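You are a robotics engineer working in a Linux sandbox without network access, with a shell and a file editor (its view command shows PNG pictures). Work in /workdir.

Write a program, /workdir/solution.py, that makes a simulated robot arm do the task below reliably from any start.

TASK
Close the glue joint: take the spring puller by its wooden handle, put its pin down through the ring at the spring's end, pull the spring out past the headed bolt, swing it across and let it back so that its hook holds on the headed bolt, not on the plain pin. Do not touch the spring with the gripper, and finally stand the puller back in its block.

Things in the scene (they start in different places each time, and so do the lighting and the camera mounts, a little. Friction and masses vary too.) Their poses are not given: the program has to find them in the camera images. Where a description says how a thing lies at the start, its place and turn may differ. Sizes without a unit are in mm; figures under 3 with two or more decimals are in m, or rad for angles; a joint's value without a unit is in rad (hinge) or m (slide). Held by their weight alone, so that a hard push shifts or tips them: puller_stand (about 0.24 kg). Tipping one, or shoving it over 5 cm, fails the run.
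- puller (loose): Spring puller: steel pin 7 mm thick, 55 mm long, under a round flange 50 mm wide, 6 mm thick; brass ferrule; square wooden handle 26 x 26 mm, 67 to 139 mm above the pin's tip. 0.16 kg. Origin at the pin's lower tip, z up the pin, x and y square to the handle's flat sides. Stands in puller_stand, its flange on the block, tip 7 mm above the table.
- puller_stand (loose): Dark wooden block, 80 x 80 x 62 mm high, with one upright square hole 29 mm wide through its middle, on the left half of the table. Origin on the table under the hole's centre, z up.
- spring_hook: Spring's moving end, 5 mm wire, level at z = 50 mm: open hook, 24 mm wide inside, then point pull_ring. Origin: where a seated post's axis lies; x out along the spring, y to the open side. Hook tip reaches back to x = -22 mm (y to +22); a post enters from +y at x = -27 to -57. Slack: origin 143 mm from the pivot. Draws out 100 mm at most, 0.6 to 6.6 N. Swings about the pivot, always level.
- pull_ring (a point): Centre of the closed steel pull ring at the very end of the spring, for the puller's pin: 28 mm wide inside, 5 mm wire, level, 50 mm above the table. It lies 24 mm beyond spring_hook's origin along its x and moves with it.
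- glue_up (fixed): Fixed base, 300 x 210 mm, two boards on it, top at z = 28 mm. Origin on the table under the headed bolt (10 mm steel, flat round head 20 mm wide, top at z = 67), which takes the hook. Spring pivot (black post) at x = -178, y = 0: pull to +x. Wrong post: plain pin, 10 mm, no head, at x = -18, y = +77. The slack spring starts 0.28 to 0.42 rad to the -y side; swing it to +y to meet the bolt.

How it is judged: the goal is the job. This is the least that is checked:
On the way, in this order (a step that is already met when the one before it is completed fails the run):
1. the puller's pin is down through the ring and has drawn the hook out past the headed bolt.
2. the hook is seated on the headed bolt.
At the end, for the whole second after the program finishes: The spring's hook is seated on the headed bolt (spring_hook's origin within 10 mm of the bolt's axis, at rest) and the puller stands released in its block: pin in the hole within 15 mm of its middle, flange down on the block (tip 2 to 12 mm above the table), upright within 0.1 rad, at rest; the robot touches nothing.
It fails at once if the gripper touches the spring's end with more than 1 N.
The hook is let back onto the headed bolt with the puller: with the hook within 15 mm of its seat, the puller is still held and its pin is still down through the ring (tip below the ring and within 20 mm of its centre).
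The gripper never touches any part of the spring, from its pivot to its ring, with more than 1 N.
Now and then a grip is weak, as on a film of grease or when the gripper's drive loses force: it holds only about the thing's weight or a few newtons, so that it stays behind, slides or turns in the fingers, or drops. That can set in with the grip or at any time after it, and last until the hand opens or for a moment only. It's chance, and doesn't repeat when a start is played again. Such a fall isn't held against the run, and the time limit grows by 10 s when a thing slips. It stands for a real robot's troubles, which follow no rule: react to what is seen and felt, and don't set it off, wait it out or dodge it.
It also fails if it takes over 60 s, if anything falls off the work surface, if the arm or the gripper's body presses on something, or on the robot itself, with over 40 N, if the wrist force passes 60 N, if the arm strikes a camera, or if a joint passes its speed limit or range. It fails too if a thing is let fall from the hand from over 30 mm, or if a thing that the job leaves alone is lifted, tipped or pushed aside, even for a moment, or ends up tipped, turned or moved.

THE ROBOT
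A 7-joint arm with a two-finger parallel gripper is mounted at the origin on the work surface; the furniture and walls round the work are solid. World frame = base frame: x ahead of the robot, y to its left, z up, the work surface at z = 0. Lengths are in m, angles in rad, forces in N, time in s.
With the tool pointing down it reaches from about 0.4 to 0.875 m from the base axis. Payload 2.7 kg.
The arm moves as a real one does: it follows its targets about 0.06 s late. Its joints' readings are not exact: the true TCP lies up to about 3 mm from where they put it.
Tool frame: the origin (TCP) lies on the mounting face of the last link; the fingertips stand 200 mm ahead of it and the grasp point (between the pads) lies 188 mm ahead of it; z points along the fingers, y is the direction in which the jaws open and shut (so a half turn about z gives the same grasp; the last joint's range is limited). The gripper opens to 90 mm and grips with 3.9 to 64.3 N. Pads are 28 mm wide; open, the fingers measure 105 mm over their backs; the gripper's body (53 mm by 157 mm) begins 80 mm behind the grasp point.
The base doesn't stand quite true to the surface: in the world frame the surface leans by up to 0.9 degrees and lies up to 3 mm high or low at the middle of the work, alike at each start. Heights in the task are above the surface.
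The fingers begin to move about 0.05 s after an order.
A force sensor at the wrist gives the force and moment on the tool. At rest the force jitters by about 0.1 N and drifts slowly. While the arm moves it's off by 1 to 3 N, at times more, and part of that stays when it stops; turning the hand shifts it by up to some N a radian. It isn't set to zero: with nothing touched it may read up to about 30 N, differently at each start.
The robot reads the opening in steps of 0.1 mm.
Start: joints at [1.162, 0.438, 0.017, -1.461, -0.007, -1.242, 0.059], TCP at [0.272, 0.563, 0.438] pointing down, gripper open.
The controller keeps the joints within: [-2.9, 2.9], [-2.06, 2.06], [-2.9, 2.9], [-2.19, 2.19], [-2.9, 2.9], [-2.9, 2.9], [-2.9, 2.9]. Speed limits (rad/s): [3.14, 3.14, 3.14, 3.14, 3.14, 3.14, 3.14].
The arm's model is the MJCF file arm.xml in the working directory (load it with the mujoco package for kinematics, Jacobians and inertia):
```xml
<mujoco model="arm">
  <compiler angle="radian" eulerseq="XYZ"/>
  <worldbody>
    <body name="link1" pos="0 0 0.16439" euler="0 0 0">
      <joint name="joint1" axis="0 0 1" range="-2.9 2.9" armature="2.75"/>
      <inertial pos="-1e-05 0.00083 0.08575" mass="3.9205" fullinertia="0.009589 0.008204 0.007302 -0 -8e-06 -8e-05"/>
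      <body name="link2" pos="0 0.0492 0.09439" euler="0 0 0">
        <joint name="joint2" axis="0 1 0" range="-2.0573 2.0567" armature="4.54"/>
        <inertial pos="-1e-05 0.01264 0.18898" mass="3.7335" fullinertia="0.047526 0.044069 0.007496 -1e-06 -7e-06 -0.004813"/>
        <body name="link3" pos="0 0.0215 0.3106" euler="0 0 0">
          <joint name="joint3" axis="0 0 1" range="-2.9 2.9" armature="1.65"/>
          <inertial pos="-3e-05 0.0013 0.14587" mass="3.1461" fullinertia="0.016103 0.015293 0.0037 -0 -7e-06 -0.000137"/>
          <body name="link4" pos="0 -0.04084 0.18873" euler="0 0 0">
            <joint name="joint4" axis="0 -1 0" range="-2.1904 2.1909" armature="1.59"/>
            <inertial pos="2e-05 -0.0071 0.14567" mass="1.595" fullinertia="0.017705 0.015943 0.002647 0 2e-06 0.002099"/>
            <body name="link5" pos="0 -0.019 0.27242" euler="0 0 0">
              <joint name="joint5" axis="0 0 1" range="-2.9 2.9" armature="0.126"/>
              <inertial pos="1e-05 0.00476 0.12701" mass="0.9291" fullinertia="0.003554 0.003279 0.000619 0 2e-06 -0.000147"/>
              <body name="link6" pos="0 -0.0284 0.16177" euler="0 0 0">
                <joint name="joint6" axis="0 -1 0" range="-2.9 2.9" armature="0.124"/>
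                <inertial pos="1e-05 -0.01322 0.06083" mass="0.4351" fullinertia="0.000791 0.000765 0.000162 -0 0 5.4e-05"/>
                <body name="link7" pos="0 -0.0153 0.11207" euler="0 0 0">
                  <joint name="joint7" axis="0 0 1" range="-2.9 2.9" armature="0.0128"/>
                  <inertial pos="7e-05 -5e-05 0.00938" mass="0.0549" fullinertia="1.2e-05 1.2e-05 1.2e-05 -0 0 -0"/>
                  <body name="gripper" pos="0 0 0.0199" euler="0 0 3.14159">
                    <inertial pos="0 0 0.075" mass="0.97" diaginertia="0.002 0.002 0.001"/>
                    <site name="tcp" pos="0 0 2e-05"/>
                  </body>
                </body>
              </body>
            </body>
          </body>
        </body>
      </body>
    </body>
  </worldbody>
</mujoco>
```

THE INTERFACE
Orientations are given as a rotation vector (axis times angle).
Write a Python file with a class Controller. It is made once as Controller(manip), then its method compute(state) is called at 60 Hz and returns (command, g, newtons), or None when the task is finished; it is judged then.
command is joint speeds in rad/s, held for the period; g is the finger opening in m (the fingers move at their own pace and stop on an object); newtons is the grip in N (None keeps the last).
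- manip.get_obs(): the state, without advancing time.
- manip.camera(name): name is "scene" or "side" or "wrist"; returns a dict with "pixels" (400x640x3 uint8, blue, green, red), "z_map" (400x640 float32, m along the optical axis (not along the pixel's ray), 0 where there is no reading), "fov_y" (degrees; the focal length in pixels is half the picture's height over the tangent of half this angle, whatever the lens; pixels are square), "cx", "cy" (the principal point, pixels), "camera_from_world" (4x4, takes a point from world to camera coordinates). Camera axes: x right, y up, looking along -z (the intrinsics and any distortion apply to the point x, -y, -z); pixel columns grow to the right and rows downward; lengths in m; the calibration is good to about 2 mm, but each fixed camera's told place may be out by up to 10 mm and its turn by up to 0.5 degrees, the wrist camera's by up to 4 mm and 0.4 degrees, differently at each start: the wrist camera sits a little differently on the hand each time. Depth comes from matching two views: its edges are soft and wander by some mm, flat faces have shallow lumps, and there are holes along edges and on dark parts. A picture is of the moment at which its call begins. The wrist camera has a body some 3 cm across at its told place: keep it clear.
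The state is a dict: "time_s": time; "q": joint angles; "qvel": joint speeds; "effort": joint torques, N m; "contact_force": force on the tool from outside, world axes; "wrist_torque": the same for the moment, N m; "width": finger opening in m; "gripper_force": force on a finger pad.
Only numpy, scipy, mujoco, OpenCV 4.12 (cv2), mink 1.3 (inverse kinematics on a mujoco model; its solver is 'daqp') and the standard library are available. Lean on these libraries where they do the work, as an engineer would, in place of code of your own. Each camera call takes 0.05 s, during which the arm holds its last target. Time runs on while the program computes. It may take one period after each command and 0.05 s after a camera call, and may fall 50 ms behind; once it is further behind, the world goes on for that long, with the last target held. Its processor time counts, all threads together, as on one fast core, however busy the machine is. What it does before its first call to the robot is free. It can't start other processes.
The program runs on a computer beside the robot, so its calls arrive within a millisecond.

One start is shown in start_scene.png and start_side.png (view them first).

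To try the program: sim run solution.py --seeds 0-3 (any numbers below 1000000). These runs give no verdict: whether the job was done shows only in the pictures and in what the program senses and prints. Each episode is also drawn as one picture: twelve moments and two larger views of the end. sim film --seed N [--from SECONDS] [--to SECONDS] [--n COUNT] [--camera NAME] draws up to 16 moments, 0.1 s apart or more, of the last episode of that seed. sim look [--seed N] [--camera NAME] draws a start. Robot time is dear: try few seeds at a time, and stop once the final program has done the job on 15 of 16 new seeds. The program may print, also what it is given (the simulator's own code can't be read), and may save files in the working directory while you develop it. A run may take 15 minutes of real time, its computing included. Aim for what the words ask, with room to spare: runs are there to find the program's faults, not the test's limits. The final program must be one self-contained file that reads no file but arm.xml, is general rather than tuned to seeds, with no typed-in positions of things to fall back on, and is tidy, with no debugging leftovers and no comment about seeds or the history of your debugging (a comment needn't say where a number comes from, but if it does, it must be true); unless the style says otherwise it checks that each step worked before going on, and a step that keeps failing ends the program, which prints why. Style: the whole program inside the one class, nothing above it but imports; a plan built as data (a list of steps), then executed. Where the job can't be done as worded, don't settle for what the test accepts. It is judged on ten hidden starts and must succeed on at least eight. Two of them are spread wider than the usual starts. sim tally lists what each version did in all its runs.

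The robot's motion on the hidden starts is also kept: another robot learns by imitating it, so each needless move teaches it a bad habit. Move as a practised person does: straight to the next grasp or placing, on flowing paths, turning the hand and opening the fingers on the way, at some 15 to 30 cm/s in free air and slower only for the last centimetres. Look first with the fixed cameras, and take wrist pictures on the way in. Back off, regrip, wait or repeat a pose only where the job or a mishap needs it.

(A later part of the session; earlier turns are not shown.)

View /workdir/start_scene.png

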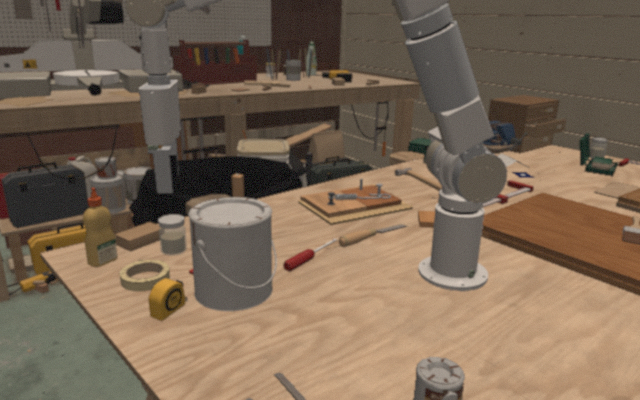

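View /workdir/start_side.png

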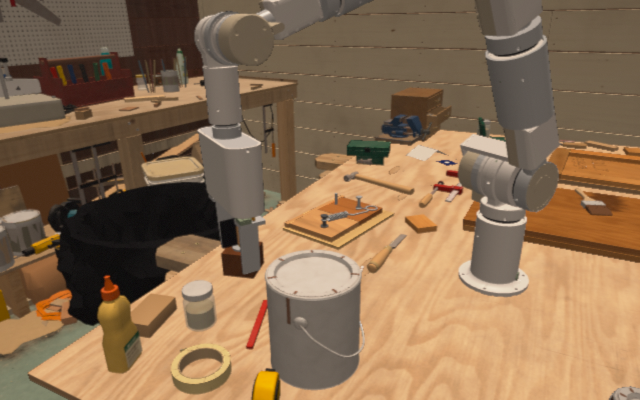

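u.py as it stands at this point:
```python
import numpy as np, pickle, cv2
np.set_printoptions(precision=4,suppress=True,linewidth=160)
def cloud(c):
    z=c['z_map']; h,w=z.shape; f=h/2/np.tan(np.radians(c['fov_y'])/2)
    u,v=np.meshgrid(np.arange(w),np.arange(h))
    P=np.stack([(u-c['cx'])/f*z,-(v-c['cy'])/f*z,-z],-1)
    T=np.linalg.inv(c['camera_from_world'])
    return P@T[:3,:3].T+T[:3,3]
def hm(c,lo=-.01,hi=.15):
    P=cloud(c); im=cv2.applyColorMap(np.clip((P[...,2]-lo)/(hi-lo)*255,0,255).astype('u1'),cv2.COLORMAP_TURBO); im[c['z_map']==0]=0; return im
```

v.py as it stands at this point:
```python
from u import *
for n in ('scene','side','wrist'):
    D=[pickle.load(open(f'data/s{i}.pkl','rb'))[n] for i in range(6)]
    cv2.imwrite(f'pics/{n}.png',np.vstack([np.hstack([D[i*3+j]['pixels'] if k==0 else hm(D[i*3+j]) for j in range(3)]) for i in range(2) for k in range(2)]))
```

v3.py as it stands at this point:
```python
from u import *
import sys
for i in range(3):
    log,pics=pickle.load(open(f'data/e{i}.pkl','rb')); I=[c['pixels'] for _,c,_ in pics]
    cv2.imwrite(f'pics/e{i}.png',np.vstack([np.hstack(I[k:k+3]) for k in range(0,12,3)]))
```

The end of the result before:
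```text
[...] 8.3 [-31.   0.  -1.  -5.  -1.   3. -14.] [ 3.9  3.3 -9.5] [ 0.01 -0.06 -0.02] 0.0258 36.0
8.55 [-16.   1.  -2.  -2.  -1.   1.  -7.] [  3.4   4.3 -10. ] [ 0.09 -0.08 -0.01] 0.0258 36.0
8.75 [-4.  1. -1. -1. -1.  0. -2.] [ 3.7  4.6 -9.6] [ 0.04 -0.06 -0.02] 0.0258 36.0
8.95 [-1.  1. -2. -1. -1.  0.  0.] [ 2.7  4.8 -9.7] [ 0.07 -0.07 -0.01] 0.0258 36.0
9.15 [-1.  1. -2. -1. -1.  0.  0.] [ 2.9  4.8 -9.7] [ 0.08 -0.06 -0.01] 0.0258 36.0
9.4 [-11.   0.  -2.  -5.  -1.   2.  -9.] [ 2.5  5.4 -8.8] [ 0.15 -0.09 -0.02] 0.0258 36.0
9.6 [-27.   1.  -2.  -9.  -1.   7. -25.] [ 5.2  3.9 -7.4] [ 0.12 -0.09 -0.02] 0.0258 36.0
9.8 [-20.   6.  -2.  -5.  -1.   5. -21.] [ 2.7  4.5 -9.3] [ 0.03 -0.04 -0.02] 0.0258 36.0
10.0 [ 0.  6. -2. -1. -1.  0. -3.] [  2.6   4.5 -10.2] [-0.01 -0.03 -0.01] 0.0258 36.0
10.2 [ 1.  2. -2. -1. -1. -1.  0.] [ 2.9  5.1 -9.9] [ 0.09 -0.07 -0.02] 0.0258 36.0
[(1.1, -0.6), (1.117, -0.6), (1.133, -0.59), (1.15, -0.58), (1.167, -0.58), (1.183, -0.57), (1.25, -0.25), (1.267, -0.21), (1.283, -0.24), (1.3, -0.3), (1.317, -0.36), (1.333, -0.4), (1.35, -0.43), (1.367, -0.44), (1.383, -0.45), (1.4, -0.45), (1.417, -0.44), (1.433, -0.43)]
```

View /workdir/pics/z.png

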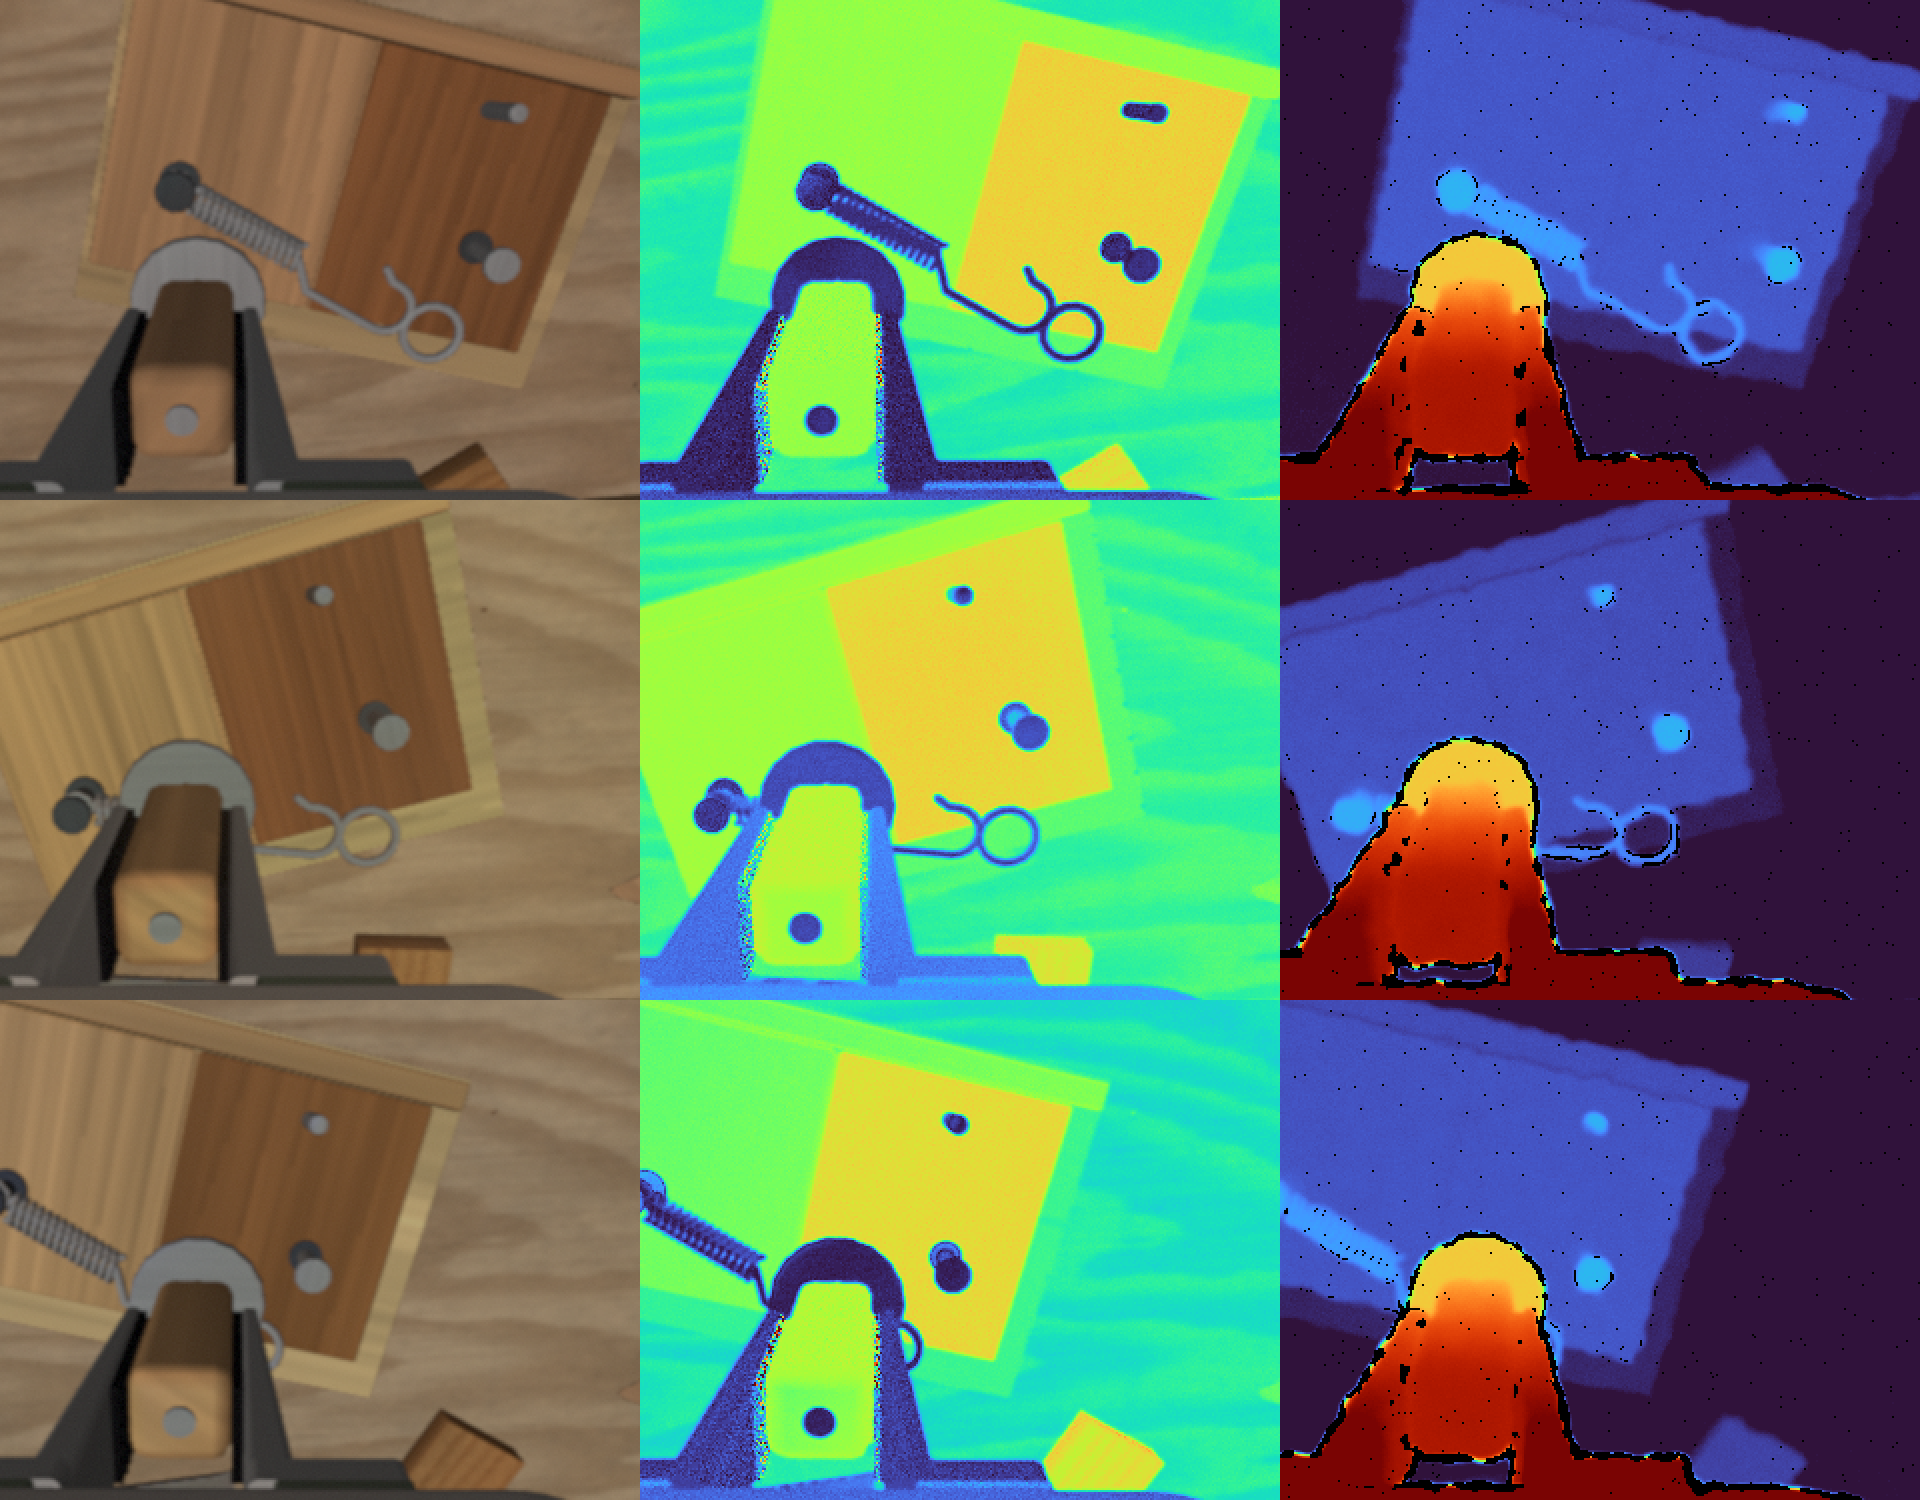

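```bash
cd /workdir; cat > solution.py <<'E'
from collections import Counter, deque
from itertools import permutations
from types import SimpleNamespace

import cv2
import mink
import mujoco
import numpy as np
from scipy.optimize import least_squares
from scipy.spatial.transform import Rotation


class Controller:
    """Hooks a spring onto a headed bolt with a spring puller, then puts the puller back.

    Poses are 4x4 matrices. The "hand" frame is the tool frame shifted to the grasp point.
    Steps are generators that yield once per control period and raise Mishap when a check fails.
    """

    class Mishap(Exception):
        """A failed check; `resume` names the step to go on from, in place of the plan's choice."""

        def __init__(self, why, resume=None):
            super().__init__(why)
            self.resume = resume

    # Robot
    DT = 1 / 60
    GRASP_DEPTH = 0.188
    REACH = (0.35, 0.88)
    GRIP_FORCE = 50.0
    OPENING = 0.056
    FAST, SLOW, CREEP = 0.27, 0.11, 0.02
    TURN_RATE = 1.2
    RAMP = 0.4
    TRIES = 3

    # Puller (heights above its tip) and block
    PIN_RADIUS, FLANGE_RADIUS, HANDLE_HALF = 0.0035, 0.025, 0.013
    FLANGE = (0.055, 0.061)
    HANDLE = (0.067, 0.139)
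    GRIP_HEIGHT = 0.092
    BLOCK_WIDTH, BLOCK_TOP = 0.080, 0.062

    # Glue-up and spring, in the glue-up's frame
    POSTS = np.array([[0.0, 0.0], [-0.178, 0.0], [-0.018, 0.077]])  # bolt, pivot, plain pin
    BOARDS = (0.27, 0.18)
    BOARD_TOP, RING_HEIGHT, BOLT_TOP = 0.028, 0.050, 0.067
    RING_OFFSET, RING_RADIUS, WIRE = 0.024, 0.014, 0.005
    GATE = 0.042  # from the hook's seat to the middle of its side opening
    SWING_FROM = -0.26  # spring angle at which the hook's tip still passes well beside the bolt
    PULL_HEIGHT, CARRY_HEIGHT = 0.036, 0.105  # of the pin's tip

    def __init__(self, manip):
        self.manip = manip
        # (name, action, step to go on from if its check fails)
        self.plan = [
            ("survey", self.survey, "survey"),
            ("reach", self.reach, "retrieve"),
            ("grip", self.grip, "reach"),
            ("lift", self.lift, "stow"),
            ("carry", self.carry, "carry"),
            ("thread", self.thread, "carry"),
            ("draw", self.draw, "let back"),
            ("swing", self.swing, "let back"),
            ("let back", self.let_back, "withdraw"),
            ("withdraw", self.withdraw, "withdraw"),
            ("bring back", self.bring_back, "bring back"),
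            ("stow", self.stow, "bring back"),
            ("release", self.release, "retrieve"),
            ("confirm", self.confirm, "reach"),
        ]

        self.model = mujoco.MjModel.from_xml_path("arm.xml")
        self.commanded = mink.Configuration(self.model)
        self.scratch = mink.Configuration(self.model)
        self.tool_task = mink.FrameTask("tcp", "site", position_cost=1.0, orientation_cost=0.5)
        self.posture_task = mink.PostureTask(self.model, cost=[0, 0, 0.02, 0, 0, 0, 0])
        self.posture_task.set_target(np.zeros(7))
        self.limits = [
            mink.ConfigurationLimit(self.model, min_distance_from_limits=0.04),
            mink.VelocityLimit(self.model, {f"joint{i}": 2.2 for i in range(1, 8)}),
        ]

        self.state = manip.get_obs()
        self.commanded.update(self.state["q"])
        self.goal = self.hand()  # where the hand will be once all strokes have ended
        self.strokes = []
        self.opening = self.state["width"]
        self.wrenches = deque(maxlen=4)

        self.block = None  # centre of the hole's mouth
        self.glue_up = None  # pose
        self.ring = None  # xy in the glue-up's frame
        self.hold = None  # the puller's pose in the hand, while it is held
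        self.slack_moment = None
        self.spring_angle = None
        self.hooked = False
        self.steps = self.execute()

    # ------------------------------------------------------------------ execution

    def compute(self, state):
        self.state = state
        self.wrenches.append(np.r_[state["contact_force"], state["wrist_torque"]])
        try:
            next(self.steps)
        except StopIteration:
            return None
        for stroke in self.strokes:
            stroke.left -= self.DT
        self.strokes = [stroke for stroke in self.strokes if stroke.left > 0]
        return self.ik_step(self.commanded, self.reference(), self.DT), self.opening, self.GRIP_FORCE

    def execute(self):
        names = [name for name, _, _ in self.plan]
        failures = Counter()
        index = 0
        while index < len(self.plan):
            name, action, fallback = self.plan[index]
            try:
                yield from action()
                index += 1
            except self.Mishap as mishap:
                self.brake()
                failures[name] += 1
                if failures[name] >= self.TRIES:
                    print(f"Giving up: '{name}' failed {self.TRIES} times: {mishap}")
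                    yield from self.pause(self.time_left())
                    return
                index = names.index(mishap.resume or fallback)
                print(f"{self.state['time_s']:.1f} s, '{name}': {mishap}; going on from '{names[index]}'")
        print("Done: the hook is on the headed bolt and the puller stands in its block.")

    def require(self, condition, why, resume=None):
        if not condition:
            raise self.Mishap(why, resume)

    # ------------------------------------------------------------------ steps

    def survey(self):
        """Find the puller and the glue-up roughly before moving."""
        yield
        views = [self.look(name) for name in ("scene", "side", "wrist")]
        self.block = self.spot_block(views)
        self.glue_up = self.spot_glue_up(views)

    def reach(self):
        """Fly to the standing puller, measure it on the way and come down round its handle."""
        handle_top = self.HANDLE[1] - self.FLANGE[0]
        self.opening = self.OPENING
        over = self.block + [0, 0, handle_top + 0.05]
        self.move(self.pointing_down(over, self.azimuth(over)), self.FAST)
        for time_left in (0.65, 0.35, 0.0):
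            yield from self.travel(time_left)
            view = self.look("wrist")
            puller = self.find_standing_puller(view)
            if puller is not None:
                break
        self.require(puller is not None, "no puller is seen standing in the block")
        self.block = self.apply(puller, [0, 0, self.FLANGE[0]])
        self.measure_block(view)

        grasp = self.apply(puller, [0, 0, self.GRIP_HEIGHT])
        yaw = self.nearest_turn(self.azimuth(puller[:, 0]), np.pi / 2, self.azimuth(grasp))
        self.amend(self.pointing_down([*grasp[:2], over[2]], yaw))
        yield from self.travel(0.4)
        self.move(self.pointing_down(grasp, yaw), 0.18)
        blocked = yield from self.travel(0.05, stop_force=10.0)
        if blocked:
            yield from self.rise(over[2] - self.goal[2, 3])
        self.require(not blocked, "the fingers met something on the way down", "reach")

    def grip(self):
        gripped = yield from self.close_fingers()
        if not gripped:
            yield from self.open_fingers()
        self.require(gripped, "the fingers did not close on the handle's flats")
        self.hold = self.pose([0, 0, self.GRIP_HEIGHT], Rotation.from_euler("x", np.pi))

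    def lift(self):
        """Draw the pin out of the block, and see that the puller comes along before moving off."""
        self.move(self.shifted(self.goal, [0, 0, self.CARRY_HEIGHT]), self.FAST)
        yield from self.travel(0.33)
        self.require(self.hold_is_unchanged(self.look("wrist"), 0.009), "the puller slid in the fingers")

    def carry(self):
        """Bring the pin over the ring, measuring the posts and the ring on the way."""
        if self.ring is None:
            self.move(self.over_spring(0.167, -0.35, self.CARRY_HEIGHT), self.FAST)
            distances = (0.23, 0.09)
        else:
            radius, angle = self.polar(self.ring)
            self.move(self.over_spring(radius - 0.07, angle, self.CARRY_HEIGHT), self.FAST)
            distances = (0.02,)
        seen = False
        for distance in distances:
            yield from self.travel_to_within(distance)
            view = self.look("wrist")
            self.require(self.hold_is_unchanged(view), "the puller slid in the fingers", "bring back")
            yield
            if self.measure_posts(view) and self.measure_ring(view):
                seen = True
                self.require(not self.hooked, "the hook turns out to be seated", "bring back")
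                self.amend(self.over_spring(*self.polar(self.ring), self.CARRY_HEIGHT))
        if not seen:
            self.move(self.over_spring(0.12, -0.9, self.CARRY_HEIGHT + 0.03), self.FAST)
            yield from self.travel()
            view = self.look("wrist")
            self.require(self.measure_posts(view), "the bolt, the pivot and the plain pin are not all seen")
            self.require(self.measure_ring(view), "the ring is not seen")
            self.move(self.over_spring(*self.polar(self.ring), self.CARRY_HEIGHT), self.FAST)
        yield from self.travel(0.35)

    def thread(self):
        """Put the pin down through the ring."""
        radius, self.spring_angle = self.polar(self.ring)
        self.move(self.over_spring(radius, self.spring_angle, self.PULL_HEIGHT), self.SLOW)
        blocked = yield from self.travel(0.08, stop_force=7.0)
        if blocked:
            yield from self.rise_to_carry_height()
        self.require(not blocked, "the pin did not go down through the ring")
        self.slack_moment = self.wrench()[3:]

    def draw(self):
        """Pull the spring out until the hook's side opening is level with the bolt."""
        self.spring_angle = min(self.SWING_FROM, self.spring_angle + 0.1)
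        self.move(self.over_spring(self.drawn_radius(), self.spring_angle, self.PULL_HEIGHT), self.SLOW)
        yield from self.travel(0.3)
        self.require(self.tension() > 2.0, "no pull of the spring is felt", "withdraw")

    def swing(self):
        """Swing the drawn spring across, so that the bolt enters the hook from the side."""
        self.spring_angle = 0.0
        self.move(self.over_spring(self.drawn_radius(), 0.0, self.PULL_HEIGHT), self.SLOW)
        yield from self.travel(0.2)
        self.require(self.tension() > 2.0, "the spring came off the pin", "withdraw")

    def let_back(self):
        """Ease the spring back until the bolt takes its pull and the pin stands free in the ring."""
        radius, _ = self.polar([self.RING_OFFSET, 0.0])
        self.move(self.over_spring(radius, 0.0, self.PULL_HEIGHT), 0.07)
        yield from self.travel()
        self.hooked = self.tension() < 1.2
        self.require(self.hooked, "the bolt did not take the spring's pull")

    def withdraw(self):
        yield from self.rise_to_carry_height()

    def bring_back(self):
        """Carry the puller over its block, checking the hook and the hole on the way."""
        self.move(self.over_block(self.CARRY_HEIGHT - self.BLOCK_TOP), self.FAST)
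        if self.ring is not None and self.distance_left() > 0.25:
            yield from self.travel_to_within(self.distance_left() - 0.09)
            self.measure_ring(self.look("wrist"))
        yield from self.travel_to_within(0.09)
        view = self.look("wrist")
        self.measure_hold(view)
        self.measure_block(view)
        self.amend(self.over_block(self.CARRY_HEIGHT - self.BLOCK_TOP))
        yield from self.travel(0.3)

    def stow(self):
        """Lower the pin into the hole until the flange is felt on the block."""
        self.move(self.over_block(0.004 - self.FLANGE[0]), 0.14)
        blocked = yield from self.travel(self.RAMP, stop_force=7.0)
        if not blocked:
            self.move(self.over_block(-0.004 - self.FLANGE[0]), self.CREEP)
            yield from self.travel(stop_force=4.0)
        self.measure_hold(self.look("wrist"))
        if self.tip()[2] > self.block[2] - self.FLANGE[0] + 0.012:
            yield from self.rise_to_carry_height()
            raise self.Mishap("the pin did not go into the hole")

    def release(self):
        """Let go, back off along the fingers and see that the puller stands."""
        yield from self.open_fingers()
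        self.move(self.shifted(self.goal, -0.085 * self.goal[:3, 2]), self.FAST)
        yield from self.travel()
        puller = self.find_standing_puller(self.look("wrist"))
        self.require(puller is not None, "the puller does not stand in its block")
        offset = self.apply(puller, [0, 0, self.FLANGE[0]]) - self.block
        self.require(np.linalg.norm(offset) < 0.013, "the puller is not in the middle of its block")

    def confirm(self):
        self.require(self.hooked, "the hook is not on the headed bolt yet")
        yield

    # ------------------------------------------------------------------ parts of steps

    def close_fingers(self):
        """Returns whether the fingers came to rest on the handle's flats."""
        self.opening = 0.0
        steady = 0
        for _ in range(round(1.5 / self.DT)):
            yield
            on_flats = abs(self.state["width"] - 2 * self.HANDLE_HALF) < 0.002
            steady = steady + 1 if on_flats and self.state["gripper_force"] > 0.4 * self.GRIP_FORCE else 0
            if steady >= 3:
                return True
        return False

    def open_fingers(self):
        self.hold = None
        self.opening = self.OPENING
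        for _ in range(round(1.0 / self.DT)):
            if self.state["width"] > self.OPENING - 0.018:
                return
            yield

    def rise(self, height):
        self.move(self.shifted(self.goal, [0, 0, height]), self.FAST)
        yield from self.travel(0.25)

    def rise_to_carry_height(self):
        """Lift until the pin's tip is seen to be clear of the posts and the block."""
        for _ in range(2):
            missing = self.glue_up[2, 3] + self.CARRY_HEIGHT - (self.goal @ self.hold)[2, 3]
            if missing > 0.008:
                yield from self.rise(missing)
                self.measure_hold(self.look("wrist"))

    def drawn_radius(self):
        """From the pivot to the pin when the bolt faces the middle of the hook's opening."""
        return -self.POSTS[1, 0] + self.GATE + self.RING_OFFSET + self.RING_RADIUS - self.PIN_RADIUS

    def over_spring(self, radius, angle, height):
        """Hand pose with the tip at polar coordinates about the pivot and a pad facing the pull."""
        xy = self.POSTS[1] + radius * np.array([np.cos(angle), np.sin(angle)])
        across = self.nearest_turn(self.azimuth(self.glue_up[:, 1]), np.pi, self.azimuth(self.glue_up[:, 3]))
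        return self.holding_upright(self.apply(self.glue_up, [*xy, height]), across + angle)

    def over_block(self, height):
        return self.holding_upright(self.block + [0, 0, height], self.azimuth(self.block))

    def holding_upright(self, tip, yaw):
        return self.pose(tip, Rotation.from_euler("z", yaw)) @ np.linalg.inv(self.hold)

    def polar(self, xy):
        arm = xy - self.POSTS[1]
        return np.linalg.norm(arm), self.azimuth(arm)

    # ------------------------------------------------------------------ touch

    def hand(self):
        self.scratch.update(self.state["q"])
        return self.hand_of(self.scratch)

    def tip(self):
        return (self.hand() @ self.hold)[:3, 3]

    def wrench(self):
        return np.mean(self.wrenches, axis=0)

    def tension(self):
        """The spring's pull on the pin, from the wrist's moment, which is steadier than its force."""
        mx, my, _ = self.wrench()[3:] - self.slack_moment
        lever = self.GRASP_DEPTH + self.hold[2, 3] - (self.RING_HEIGHT - self.PULL_HEIGHT)
        inward = (self.apply(self.glue_up, [*self.POSTS[1], 0]) - self.tip())[:2]
        return np.dot([-my, mx], inward) / np.linalg.norm(inward) / lever

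    # ------------------------------------------------------------------ motion

    def move(self, goal, speed, at_least=0.0):
        """Add a straight stroke from the last goal; strokes that overlap in time blend into a curve."""
        shift = goal[:3, 3] - self.goal[:3, 3]
        turn = Rotation.from_matrix(goal[:3, :3] @ self.goal[:3, :3].T).as_rotvec()
        cruise = max(np.linalg.norm(shift) / speed, np.linalg.norm(turn) / self.TURN_RATE,
                     at_least - self.RAMP, self.DT)
        self.strokes.append(SimpleNamespace(shift=shift, turn=turn, cruise=cruise, ramp=self.RAMP,
                                            left=cruise + self.RAMP))
        self.goal = goal

    def amend(self, goal):
        """Bend the motion under way towards a better goal."""
        self.move(goal, self.FAST, at_least=self.time_left())

    def brake(self, ramp=0.2):
        """Replace the motion under way by a short, smooth stop."""
        now, soon = self.reference(), self.reference(self.DT)
        shift = (soon[:3, 3] - now[:3, 3]) * ramp / self.DT
        turn = Rotation.from_matrix(soon[:3, :3] @ now[:3, :3].T).as_rotvec() * ramp / self.DT
        self.strokes = [SimpleNamespace(shift=shift, turn=turn, cruise=ramp, ramp=ramp, left=ramp)]
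        self.goal = self.pose(now[:3, 3] + shift / 2,
                              Rotation.from_rotvec(turn / 2) * Rotation.from_matrix(now[:3, :3]))

    def reference(self, ahead=0.0):
        """The hand pose to command: the goal less what remains of each stroke."""
        def ramped(t, ramp):
            u = min(max(t / ramp, 0.0), 1.0)
            return ramp * (u ** 3 - u ** 4 / 2) + max(t - ramp, 0.0)

        pose = self.goal.copy()
        for stroke in reversed(self.strokes):
            left = stroke.left - ahead
            share = (ramped(left, stroke.ramp) - ramped(left - stroke.cruise, stroke.ramp)) / stroke.cruise
            pose[:3, 3] -= share * stroke.shift
            pose[:3, :3] = Rotation.from_rotvec(-share * stroke.turn).as_matrix() @ pose[:3, :3]
        return pose

    def time_left(self):
        return max((stroke.left for stroke in self.strokes), default=0.0)

    def distance_left(self):
        return np.linalg.norm((self.goal - self.reference())[:3, 3])

    def travel(self, time_left=0.0, stop_force=np.inf):
        """Move on until `time_left` remains. Returns True if an upward push stopped the hand first."""
        unloaded = self.wrench()[2]
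        while self.time_left() > time_left:
            yield from self.pause(self.DT)
            if self.state["contact_force"][2] - unloaded > stop_force:
                self.strokes, self.goal = [], self.hand()
                return True
        return False

    def travel_to_within(self, distance):
        while self.distance_left() > distance:
            yield from self.pause(self.DT)

    def pause(self, seconds):
        """Let time pass, minding that a held puller stays between the fingers."""
        for _ in range(round(seconds / self.DT)):
            yield
            if self.hold is not None:
                self.require(self.state["width"] > 0.02, "the puller has left the fingers", "retrieve")

    def hand_of(self, configuration):
        tool = configuration.get_transform_frame_to_world("tcp", "site").as_matrix()
        return self.shifted(tool, self.GRASP_DEPTH * tool[:3, 2])

    def ik_step(self, configuration, hand, dt):
        self.tool_task.set_target(mink.SE3.from_matrix(self.shifted(hand, -self.GRASP_DEPTH * hand[:3, 2])))
        speeds = mink.solve_ik(configuration, [self.tool_task, self.posture_task], dt, "daqp",
                               damping=1e-4, limits=self.limits)
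        configuration.integrate_inplace(speeds, dt)
        return speeds

    # ------------------------------------------------------------------ pictures

    def look(self, name):
        """Take a picture; give each pixel a world point, a height over the table and a material."""
        shot = self.manip.camera(name)
        depth = shot["z_map"]
        rows, cols = depth.shape
        focal = rows / 2 / np.tan(np.radians(shot["fov_y"]) / 2)
        intrinsics = np.array([[focal, 0, -shot["cx"]], [0, -focal, -shot["cy"]], [0, 0, -1]])
        projection = intrinsics @ np.asarray(shot["camera_from_world"])[:3]
        u, v = np.arange(cols, dtype=np.float32), np.arange(rows, dtype=np.float32)[:, None]
        points = cv2.transform(cv2.merge([u * depth, v * depth, depth]),
                               np.linalg.inv(np.vstack([projection, [0, 0, 0, 1]]))[:3])

        sample = points[::6, ::6][depth[::6, ::6] > 0]
        sample = sample[(np.abs(sample[:, 2]) < 0.025) & (np.hypot(*sample[:, :2].T) < self.REACH[1])]
        self.require(len(sample) > 50, f"the {name} camera does not see the table")
        table = self.fit_plane(sample, [0, 0, np.percentile(sample[:, 2], 35)])
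        height = cv2.transform(points, np.array([[-table[0], -table[1], 1, -table[2]]]))
        height[depth <= 0] = np.nan

        # Colours are judged against the table's, which takes out the lighting.
        blue, green, red = cv2.split(shot["pixels"].astype(np.float32) + 1)
        on_table = np.abs(height[::6, ::6]) < 0.005
        warmth = red / blue
        steel = warmth < 0.8 * np.median(warmth[::6, ::6][on_table])
        shade = green / np.median(green[::6, ::6][on_table])
        smooth = cv2.morphologyEx(depth, cv2.MORPH_GRADIENT, np.ones((3, 3), np.uint8)) < 0.025 * depth
        return SimpleNamespace(name=name, hand=self.hand(), projection=projection, depth=depth, points=points,
                               table=table, height=height, steel=steel, shade=shade, smooth=smooth)

    def probe(self, view, points, *images):
        """The depths of a 2-D array of world points, and what each image shows there (NaN outside)."""
        u, v, depth = cv2.split(cv2.transform(points.astype(np.float32), view.projection))
        depth = np.maximum(depth, 1e-3)
        return depth, *(cv2.remap(image.astype(np.float32), u / depth, v / depth, cv2.INTER_NEAREST,
                                  borderValue=np.nan) for image in images)

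    def table_grid(self, view, step):
        """Points on the table ahead of the robot, and which of them it can reach."""
        near, far = self.REACH
        x, y = np.mgrid[0:far:step, -far:far:step]
        grid = np.dstack([x, y, view.table[0] * x + view.table[1] * y + view.table[2]])
        return grid, (np.hypot(x, y) > near) & (np.hypot(x, y) < far)

    def spot_block(self, views):
        """The place where the cameras best agree on a dark block under a slim, free-standing handle."""
        handle = np.linspace([0, 0, 0.085], [0, 0, 0.135], 8)
        air = np.vstack([self.circle(0.036, 0.105), self.circle(0.008, 0.17), self.circle(0.08, 0.045)])
        model = np.vstack([handle, self.circle(0.033, self.BLOCK_TOP), air])
        total = 0
        for view in views:
            grid, allowed = self.table_grid(view, 0.01)
            allowed &= grid[..., 1] > 0
            depth, seen, shade = self.probe(view, grid[allowed][:, None] + model, view.depth, view.shade)
            gap = (seen - depth) / (0.012 + 0.012 * depth)
            solid, empty = np.abs(gap) < 1, gap > 1
            block = solid[:, 8:16] * np.where(shade[:, 8:16] < 0.45, 1, -1)
            score = np.zeros(allowed.shape)
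            score[allowed] = solid[:, :8].sum(1) + block.sum(1) - empty[:, :16].sum(1) - solid[:, 16:].sum(1)
            # A fixed camera may be out by a cell or so.
            total += score if view.name == "wrist" else cv2.dilate(score, np.ones((3, 3), np.uint8))
        self.require(total.max() > 6, "the puller and its block are not seen")
        return grid.reshape(-1, 3)[total.argmax()] + [0, 0, self.BLOCK_TOP]

    def spot_glue_up(self, views, step=0.01):
        """A rough pose from the plateau of the two boards; the bolt is on the darker one."""
        raised, darkness = 0, 0
        for view in views:
            grid, allowed = self.table_grid(view, step)
            _, height, shade = self.probe(view, grid + [0, 0, self.BOARD_TOP], view.height, view.shade)
            raised += 1.0 * ((height > 0.016) & (height < self.BOLT_TOP)) - (height < 0.012)
            darkness += np.where((height > 0.016) & (height < self.BOLT_TOP), 1 - shade, 0)
        x, y = np.mgrid[-22:23, -22:23] * step
        candidates = []
        for yaw in np.arange(0, np.pi, 0.08):
            along, across = x * np.cos(yaw) + y * np.sin(yaw), y * np.cos(yaw) - x * np.sin(yaw)
            outside = np.maximum(np.abs(along) - self.BOARDS[0] / 2, np.abs(across) - self.BOARDS[1] / 2)
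            template = 1.0 * (outside < 0) - ((outside > 0.01) & (outside < 0.04))
            score = cv2.filter2D(np.clip(raised, -1, 1), -1, template / np.abs(template).sum()) * allowed
            candidates.append((score.max(), yaw, score.argmax(), (outside < 0) * np.sign(along)))
        score, yaw, cell, halves = max(candidates, key=lambda candidate: candidate[0])
        self.require(score > 0.3, "the glue-up is not seen")
        if cv2.filter2D(darkness, -1, halves).flat[cell] < 0:
            yaw += np.pi
        turn = Rotation.from_euler("z", yaw)
        middle = (self.POSTS.min(0) + self.POSTS.max(0)) / 2
        return self.pose(grid.reshape(-1, 3)[cell] - turn.apply([*middle, 0]), turn)

    def find_standing_puller(self, view):
        """The pose of the puller if it stands upright in the block, else None."""
        top_height = self.BLOCK_TOP - self.FLANGE[0] + self.HANDLE[1]
        near = self.within(view, self.block, 0.07) & view.smooth
        top = view.points[near & (np.abs(view.height - top_height) < 0.007)]
        if len(top) < 100:
            return None
        tip = np.median(top, axis=0) - [0, 0, self.HANDLE[1]]
        points, steel = self.pick(view, near & self.within(view, tip, 0.03)
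                                  & (view.height > self.BLOCK_TOP + np.where(view.steel, 0.003, 0.015)))
        yaw = np.radians(cv2.minAreaRect(top[:, :2] * 1000)[2])
        puller, misfit = self.fit_puller(self.pose(tip, Rotation.from_euler("z", yaw)), points, steel, [2])
        return puller if np.mean(misfit < 0.003) > 0.7 else None

    def measure_block(self, view):
        """Centre the hole on the block's top face, if all of its outline is seen."""
        face = (self.within(view, self.block, 0.075) & (view.shade < 0.6)
                & (np.abs(view.height - self.BLOCK_TOP) < 0.004))
        points = view.points[cv2.morphologyEx(face.astype(np.uint8), cv2.MORPH_OPEN, np.ones((3, 3))) > 0]
        if len(points) > 300:
            centre, sides, _ = cv2.minAreaRect(points[:, :2] * 1000)
            if np.allclose(np.array(sides) / 1000, self.BLOCK_WIDTH, atol=0.006):
                self.block = np.array([centre[0] / 1000, centre[1] / 1000, np.median(points[:, 2])])

    def measure_posts(self, view):
        """Fit the glue-up's pose to the tops of its three posts. Returns whether they were found."""
        near = self.within(view, self.apply(self.glue_up, [*self.POSTS.mean(0), 0]), 0.2)
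        tops = near & view.steel & view.smooth & (np.abs(view.height - self.BOLT_TOP) < 0.0075)
        count, labels, stats, _ = cv2.connectedComponentsWithStats(
            cv2.dilate(tops.astype(np.uint8), np.ones((3, 3), np.uint8)))
        largest = 1 + np.argsort(-stats[1:count, cv2.CC_STAT_AREA])[:7]
        points, labels = view.points[tops], labels[tops]
        blobs = [points[labels == label, :2].mean(0) @ [1, 1j] for label in largest]
        boards = view.points[::4, ::4][(near & (np.abs(view.height - self.BOARD_TOP) < 0.004))[::4, ::4]]
        if len(blobs) < 3 or len(boards) < 100:
            return False

        # Rigid fit of every ordered triple, with points as complex numbers.
        model, triples = self.POSTS @ [1, 1j], np.array(list(permutations(blobs, 3)))
        model, centred = model - model.mean(), triples - triples.mean(1, keepdims=True)
        yaws = np.angle(centred @ model.conj())
        misfit = np.linalg.norm(centred - np.exp(1j * yaws)[:, None] * model, axis=1)
        best = misfit.argmin()
        if misfit[best] > 0.007:
            return False
        bolt = triples[best, 0]
        slope = view.table[:2]
        level = np.median(boards[:, 2] - boards[:, :2] @ slope) - self.BOARD_TOP
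        self.glue_up = self.pose([bolt.real, bolt.imag, level + slope @ [bolt.real, bolt.imag]],
                                 Rotation.from_rotvec([slope[1], -slope[0], 0])
                                 * Rotation.from_euler("z", yaws[best]))
        return True

    def measure_ring(self, view, step=0.001):
        """Find the ring, and from it whether the hook is seated. Returns whether it was found."""
        x, y = np.mgrid[-0.12:0.07:step, -0.18:0.18:step]
        level = self.apply(self.glue_up, np.dstack([x, y, np.full_like(x, self.RING_HEIGHT)]))
        _, steel = self.probe(view, level, view.steel & ~(view.height > self.BOLT_TOP + 0.01))
        radius = np.hypot(*np.mgrid[-25:26, -25:26]) * step
        off_wire = np.abs(radius - self.RING_RADIUS - self.WIRE / 2)
        wire, clear = off_wire < 0.0018, (off_wire > 0.0045) & (radius < 0.025)
        score = cv2.filter2D(np.nan_to_num(steel), -1, wire / wire.sum() - clear / clear.sum(),
                             borderType=cv2.BORDER_CONSTANT)
        if score.max() < 0.55:
            return False
        self.ring = np.array([x.flat[score.argmax()], y.flat[score.argmax()]])
        self.hooked = np.linalg.norm(self.ring - [self.RING_OFFSET, 0]) < 0.011
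        return True

    def measure_hold(self, view):
        """Fit the puller's pose in the hand; between flat pads it can only slide and pitch."""
        x, y, z = cv2.split(cv2.transform(view.points, np.linalg.inv(view.hand)[:3]))
        gripper = (z < -0.065) | ((np.abs(y) > 0.009) & (z < 0.018) & (np.abs(x) < 0.022))
        near = (np.abs(y) < np.where(view.steel, 0.03, 0.016)) & (x * x + z * z < 0.1 ** 2)
        points, steel = self.pick(view, near & ~gripper & view.smooth & (view.height > self.BLOCK_TOP + 0.003))
        self.require(len(points) > 50, "the puller is not seen in the hand", "retrieve")

        pitch, along, aside = np.mgrid[-1.8:1.81:0.12, 0.068:0.15:0.008, -0.01:0.011:0.01].reshape(3, -1)
        turns = Rotation.from_euler("xy", np.c_[np.full_like(pitch, np.pi), pitch])
        grips = np.c_[aside, np.zeros_like(aside), along]
        misfit = self.off_puller(points[::4] @ turns.as_matrix() + grips[:, None], steel[::4])
        best = np.minimum(np.abs(misfit), 0.008).sum(1).argmin()
        hold, misfit = self.fit_puller(self.pose(-turns[best].apply(grips[best]), turns[best]), points, steel, [1])
        if np.mean(misfit < 0.003) > 0.5:
            self.hold = hold

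    def hold_is_unchanged(self, view, tolerance=0.005):
        before = self.hold
        self.measure_hold(view)
        return np.linalg.norm((self.hold - before)[:3, 3]) < tolerance

    def off_puller(self, points, steel):
        """Signed distance, in the puller's frame, to its pin and flange (steel points) or handle (others)."""
        def solid(*excess):
            return np.sqrt(sum(np.maximum(e, 0) ** 2 for e in excess)) + np.minimum(np.maximum.reduce(excess), 0)

        def beyond(low, high):
            return np.maximum(low - z, z - high)

        x, y, z = np.moveaxis(points, -1, 0)
        radius, bevel = np.sqrt(x * x + y * y), 0.003
        flat = self.HANDLE_HALF - bevel
        handle = solid(np.abs(x) - flat, np.abs(y) - flat, beyond(*self.HANDLE) + bevel) - bevel
        metal = np.minimum(solid(radius - self.FLANGE_RADIUS, beyond(*self.FLANGE)),
                           solid(radius - self.PIN_RADIUS, beyond(0, self.HANDLE[1])))
        return np.where(steel, metal, handle)

    def fit_puller(self, guess, points, steel, axes):
        """Refine a pose, turning it only about the given axes of its own. Returns it and each point's misfit."""
        centre = np.array([0, 0, self.GRIP_HEIGHT])
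        local = self.apply(np.linalg.inv(guess), points) - centre

        def turn(p):
            return Rotation.from_rotvec(p[3:] @ np.eye(3)[axes])

        fit = least_squares(lambda p: self.off_puller((local - p[:3]) @ turn(p).as_matrix() + centre, steel),
                            np.zeros(3 + len(axes)), x_scale=[0.005] * 3 + [0.15] * len(axes),
                            loss="cauchy", f_scale=0.0015, ftol=1e-3, gtol=None, max_nfev=20)
        change = self.pose(centre + fit.x[:3] - turn(fit.x).apply(centre), turn(fit.x))
        return guess @ change, np.abs(fit.fun)

    # ------------------------------------------------------------------ geometry

    @staticmethod
    def pick(view, mask, count=400):
        """Up to `count` of the masked points, and whether each is steel."""
        index = np.flatnonzero(mask)
        index = index[np.linspace(0, len(index) - 1, min(count, len(index))).astype(int)]
        return view.points.reshape(-1, 3)[index].astype(float), view.steel.flat[index]

    @staticmethod
    def within(view, centre, radius):
        x, y = view.points[..., 0] - float(centre[0]), view.points[..., 1] - float(centre[1])
        return x * x + y * y < radius ** 2

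    @staticmethod
    def fit_plane(points, plane):
        """Coefficients of z = a x + b y + c, fitted to ever closer inliers."""
        design = np.c_[points[:, :2], np.ones(len(points))]
        for tolerance in (0.01, 0.007, 0.005, 0.003):
            close = np.abs(design @ plane - points[:, 2]) < tolerance
            plane = np.linalg.lstsq(design[close], points[close, 2], rcond=None)[0]
        return plane

    @staticmethod
    def circle(radius, z, count=8):
        angles = np.arange(count) * 2 * np.pi / count
        return np.c_[radius * np.cos(angles), radius * np.sin(angles), np.full(count, z)]

    @staticmethod
    def pose(position, rotation):
        pose = np.eye(4)
        pose[:3, :3], pose[:3, 3] = rotation.as_matrix(), position
        return pose

    def pointing_down(self, position, yaw):
        return self.pose(position, Rotation.from_euler("xz", [np.pi, yaw]))

    @staticmethod
    def shifted(pose, shift):
        pose = pose.copy()
        pose[:3, 3] += shift
        return pose

    @staticmethod
    def apply(pose, points):
        return np.asarray(points) @ pose[:3, :3].T + pose[:3, 3]

    @staticmethod
    def azimuth(vector):
        return np.arctan2(vector[1], vector[0])

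    @staticmethod
    def nearest_turn(angle, period, near):
        return angle + period * np.round((near - angle) / period)
E
python - <<'E'
s=open('/workdir/solution.py').read()
s=s.replace('''"the puller is not seen in the hand", "retrieve")
''','''"the puller is not seen in the hand", "retrieve")
        points = self.apply(np.linalg.inv(view.hand), points)
''')
open('/workdir/solution.py','w').write(s)
E
cat > off.py <<'E'
import os; os.environ['OMP_NUM_THREADS']=os.environ['OPENBLAS_NUM_THREADS']='1'
from u import *
import time
from solution import Controller,Rotation
class M:
    def get_obs(s): return s.st
    def camera(s,n): return s.d[n]
def tm(f,*a):
    t=time.process_time(); r=f(*a); return r,int((time.process_time()-t)*1000)
def ps(T): return None if T is None else ((T[:3,3]*1000).round(1),Rotation.from_matrix(T[:3,:3]).as_euler('xyz',degrees=True).round(1))
if __name__=='__main__':
  for i in range(6):
    m=M(); m.d=pickle.load(open(f'data/s{i}.pkl','rb')); m.st=m.d['st']; c=Controller(m)
    print(i,tm(lambda:list(c.survey()))[1],c.block,ps(c.glue_up))
    if i>2: continue
    log,pics=pickle.load(open(f'data/e{i}.pkl','rb')); print('  gf',[round(l['gripper_force']) for l in log[250::20]])
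    for tag,p,st in pics[1:]:
        m.d={'wrist':p}; c.state=st; v,t=tm(c.look,'wrist')
        if tag in('way','way2','over','near'):
            T,t2=tm(c.find_standing_puller,v); t3=tm(c.measure_block,v)[1]; print('  ',tag,t,t2,t3,ps(T),c.block)
        elif tag!='down':
            t2=tm(c.measure_hold,v)[1]; print('  ',tag,t,t2,ps(c.hold),end=' ')
            r=tm(c.measure_posts,v); print(r,ps(c.glue_up),tm(c.measure_ring,v),c.ring, None if c.ring is None else np.array(c.polar(c.ring)))
E
python off.py | sed 's/array//g'
```

```text
0 173 [0.59   0.36   0.0601] (([ 490.2, -203.2,   -1.6]), ([  0. ,   0. , -97.5]))
  gf [0, 50, 50, 36, 36, 36, 36, 36, 36, 36, 36, 36, 36, 36, 36, 36, 36]
   way 10 15 5 (([603.1, 349.7,   4.5]), ([ 0. ,  0. , 24.9])) [0.6039 0.3507 0.0597]
   way2 11 19 7 None [0.603  0.3505 0.0596]
   over 12 10 5 None [0.6034 0.3503 0.0596]
   near 9 13 5 None [0.6037 0.3508 0.0596]
   closed 8 22 (([ 2.5,  5.4, 97.9]), ([180.,   2.,   0.])) (False, 5) (([ 490.2, -203.2,   -1.6]), ([  0. ,   0. , -97.5])) (False, 9) None None
   lifted 7 28 (([ 1.9, -4.8, 97.9]), ([180. ,   1.7,   0. ])) (False, 9) (([ 490.2, -203.2,   -1.6]), ([  0. ,   0. , -97.5])) (False, 11) None None
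   carry 10 23 (([ 3.1, -0.1, 97.9]), ([180. ,   2.3,   0. ])) (True, 7) (([ 513.8, -219. ,   -2.7]), ([  -0.7,    0.1, -100.7])) (True, 8) [-0.016 -0.051] [ 0.1698 -0.305 ]
   carry2 9 23 (([ 2.5,  5.6, 97.7]), ([180. ,   1.9,   0. ])) (True, 7) (([ 513.8, -220.4,   -2.7]), ([  -0.8,    0.1, -100.5])) (True, 9) [-0.018 -0.052] [ 0.1682 -0.3142]
   overglue 10 25 (([ 2.2,  5.7, 97.9]), ([180. ,   1.9,   0. ])) (True, 11) (([ 512.7, -220.9,   -2.6]), ([  -0.7,    0.1, -100.4])) (True, 9) [-0.018 -0.051] [ 0.1679 -0.3086]
   overring 11 23 (([ 1.8,  5.7, 97.7]), ([180. ,   1.6,   0. ])) (True, 7) (([ 513. , -221.8,   -2.6]), ([  -0.8,    0.2, -100.4])) (False, 9) [-0.018 -0.051] [ 0.1679 -0.3086]
1 222 [0.51   0.28   0.0579] (([ 504.3, -176.8,   -3.5]), ([  0.,   0., -70.]))
  gf [0, 50, 50, 50, 50, 50, 50, 50, 50, 50, 50, 50, 50, 50, 50, 50, 50]
   way 12 16 6 (([515.1, 286.1,   2.8]), ([ 0. ,  0. , 68.4])) [0.5141 0.2864 0.0575]
   way2 10 14 5 None [0.5122 0.287  0.0573]
   over 11 14 5 None [0.5128 0.2873 0.0572]
   near 10 14 5 None [0.5125 0.2845 0.0574]
   closed 10 27 (([ -4.4,  -4.1, 102.7]), ([180. ,  -0.8,   0. ])) (False, 6) (([ 504.3, -176.8,   -3.5]), ([  0.,   0., -70.])) (False, 10) None None
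   lifted 12 34 (([ -4.1,  -4.2, 102.7]), ([180. ,  -0.7,   0. ])) (False, 6) (([ 504.3, -176.8,   -3.5]), ([  0.,   0., -70.])) (False, 11) None None
   carry 9 31 (([ -5.3,  -4.2, 102.6]), ([180. ,  -1.3,   0. ])) (False, 9) (([ 504.3, -176.8,   -3.5]), ([  0.,   0., -70.])) (True, 11) [-0.022 -0.043] [ 0.1618 -0.269 ]
   carry2 13 32 (([ -5.3,  -4.3, 102.6]), ([180. ,  -1.2,   0. ])) (True, 8) (([ 523.3, -168.1,   -5.9]), ([ -0.7,   0.3, -69.6])) (True, 10) [-0.023 -0.064] [ 0.1677 -0.3916]
   overglue 11 32 (([ -4. ,  -4.2, 102.7]), ([180. ,  -0.7,   0. ])) (True, 10) (([ 523.4, -167.9,   -6.1]), ([ -0.7,   0.3, -69.6])) (True, 9) [-0.023 -0.064] [ 0.1677 -0.3916]
   overring 11 29 (([ -5. ,  -4.4, 102.6]), ([180. ,  -1.1,   0. ])) (True, 7) (([ 522.7, -167.9,   -6.1]), ([ -0.7,   0.3, -69.8])) (False, 10) [-0.023 -0.064] [ 0.1677 -0.3916]
2 214 [0.53   0.33   0.0614] (([ 480.2, -113.2,    0.2]), ([  0. ,   0. , -97.5]))
  gf [0, 50, 50, 50, 50, 50, 50, 50, 50, 50, 50, 50, 50, 50, 50, 50, 50]
   way 13 21 5 (([532.5, 312.3,   4.4]), ([ 0. ,  0. , 61.7])) [0.5317 0.3132 0.0596]
   way2 11 16 5 None [0.5311 0.3132 0.0588]
   over 10 17 6 None [0.5311 0.3138 0.0586]
   near 12 18 6 None [0.5329 0.3124 0.0586]
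   closed 11 30 (([ 2.2, -4.7, 98. ]), ([180. ,   2.1,   0. ])) (False, 6) (([ 480.2, -113.2,    0.2]), ([  0. ,   0. , -97.5])) (False, 12) None None
   lifted 14 37 (([ 2.2,  5.4, 98.1]), ([180.,   2.,   0.])) (False, 5) (([ 480.2, -113.2,    0.2]), ([  0. ,   0. , -97.5])) (False, 11) None None
   carry 12 37 (([ 3.5, -4.8, 98.2]), ([180. ,   2.7,   0. ])) (True, 10) (([ 498.3, -128.6,   -2.9]), ([ -0.5,  -0.3, -99. ])) (True, 12) [-0.017 -0.057] [ 0.1708 -0.3403]
   carry2 13 38 (([ 1.3,  5.4, 97.9]), ([180. ,   1.7,   0. ])) (True, 10) (([ 498.9, -128.3,   -3.6]), ([ -0.6,  -0.3, -97.9])) (False, 10) [-0.017 -0.057] [ 0.1708 -0.3403]
   overglue 12 37 (([ 1.1,  5.8, 97.8]), ([180. ,   1.5,   0. ])) (True, 5) (([ 499.5, -133.5,   -3.7]), ([ -0.6,  -0.3, -97.7])) (False, 11) [-0.017 -0.057] [ 0.1708 -0.3403]
   overring 12 42 (([ 2. , -5.2, 98.1]), ([180.,   2.,   0.])) (True, 9) (([ 497.7, -128.5,   -4.4]), ([ -0.6,  -0.3, -98.4])) (True, 11) [-0.021 -0.057] [ 0.167  -0.3483]
3 178 [0.5   0.37  0.061] (([ 524.1, -150.1,   -1. ]), ([  0. ,   0. , -88.3]))
4 195 [0.6    0.36   0.0556] (([ 527. , -156.9,   -5.3]), ([  0. ,   0. , -92.9]))
5 205 [0.49   0.29   0.0596] (([ 467. , -186.9,   -2.2]), ([  0. ,   0. , -92.9]))
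```

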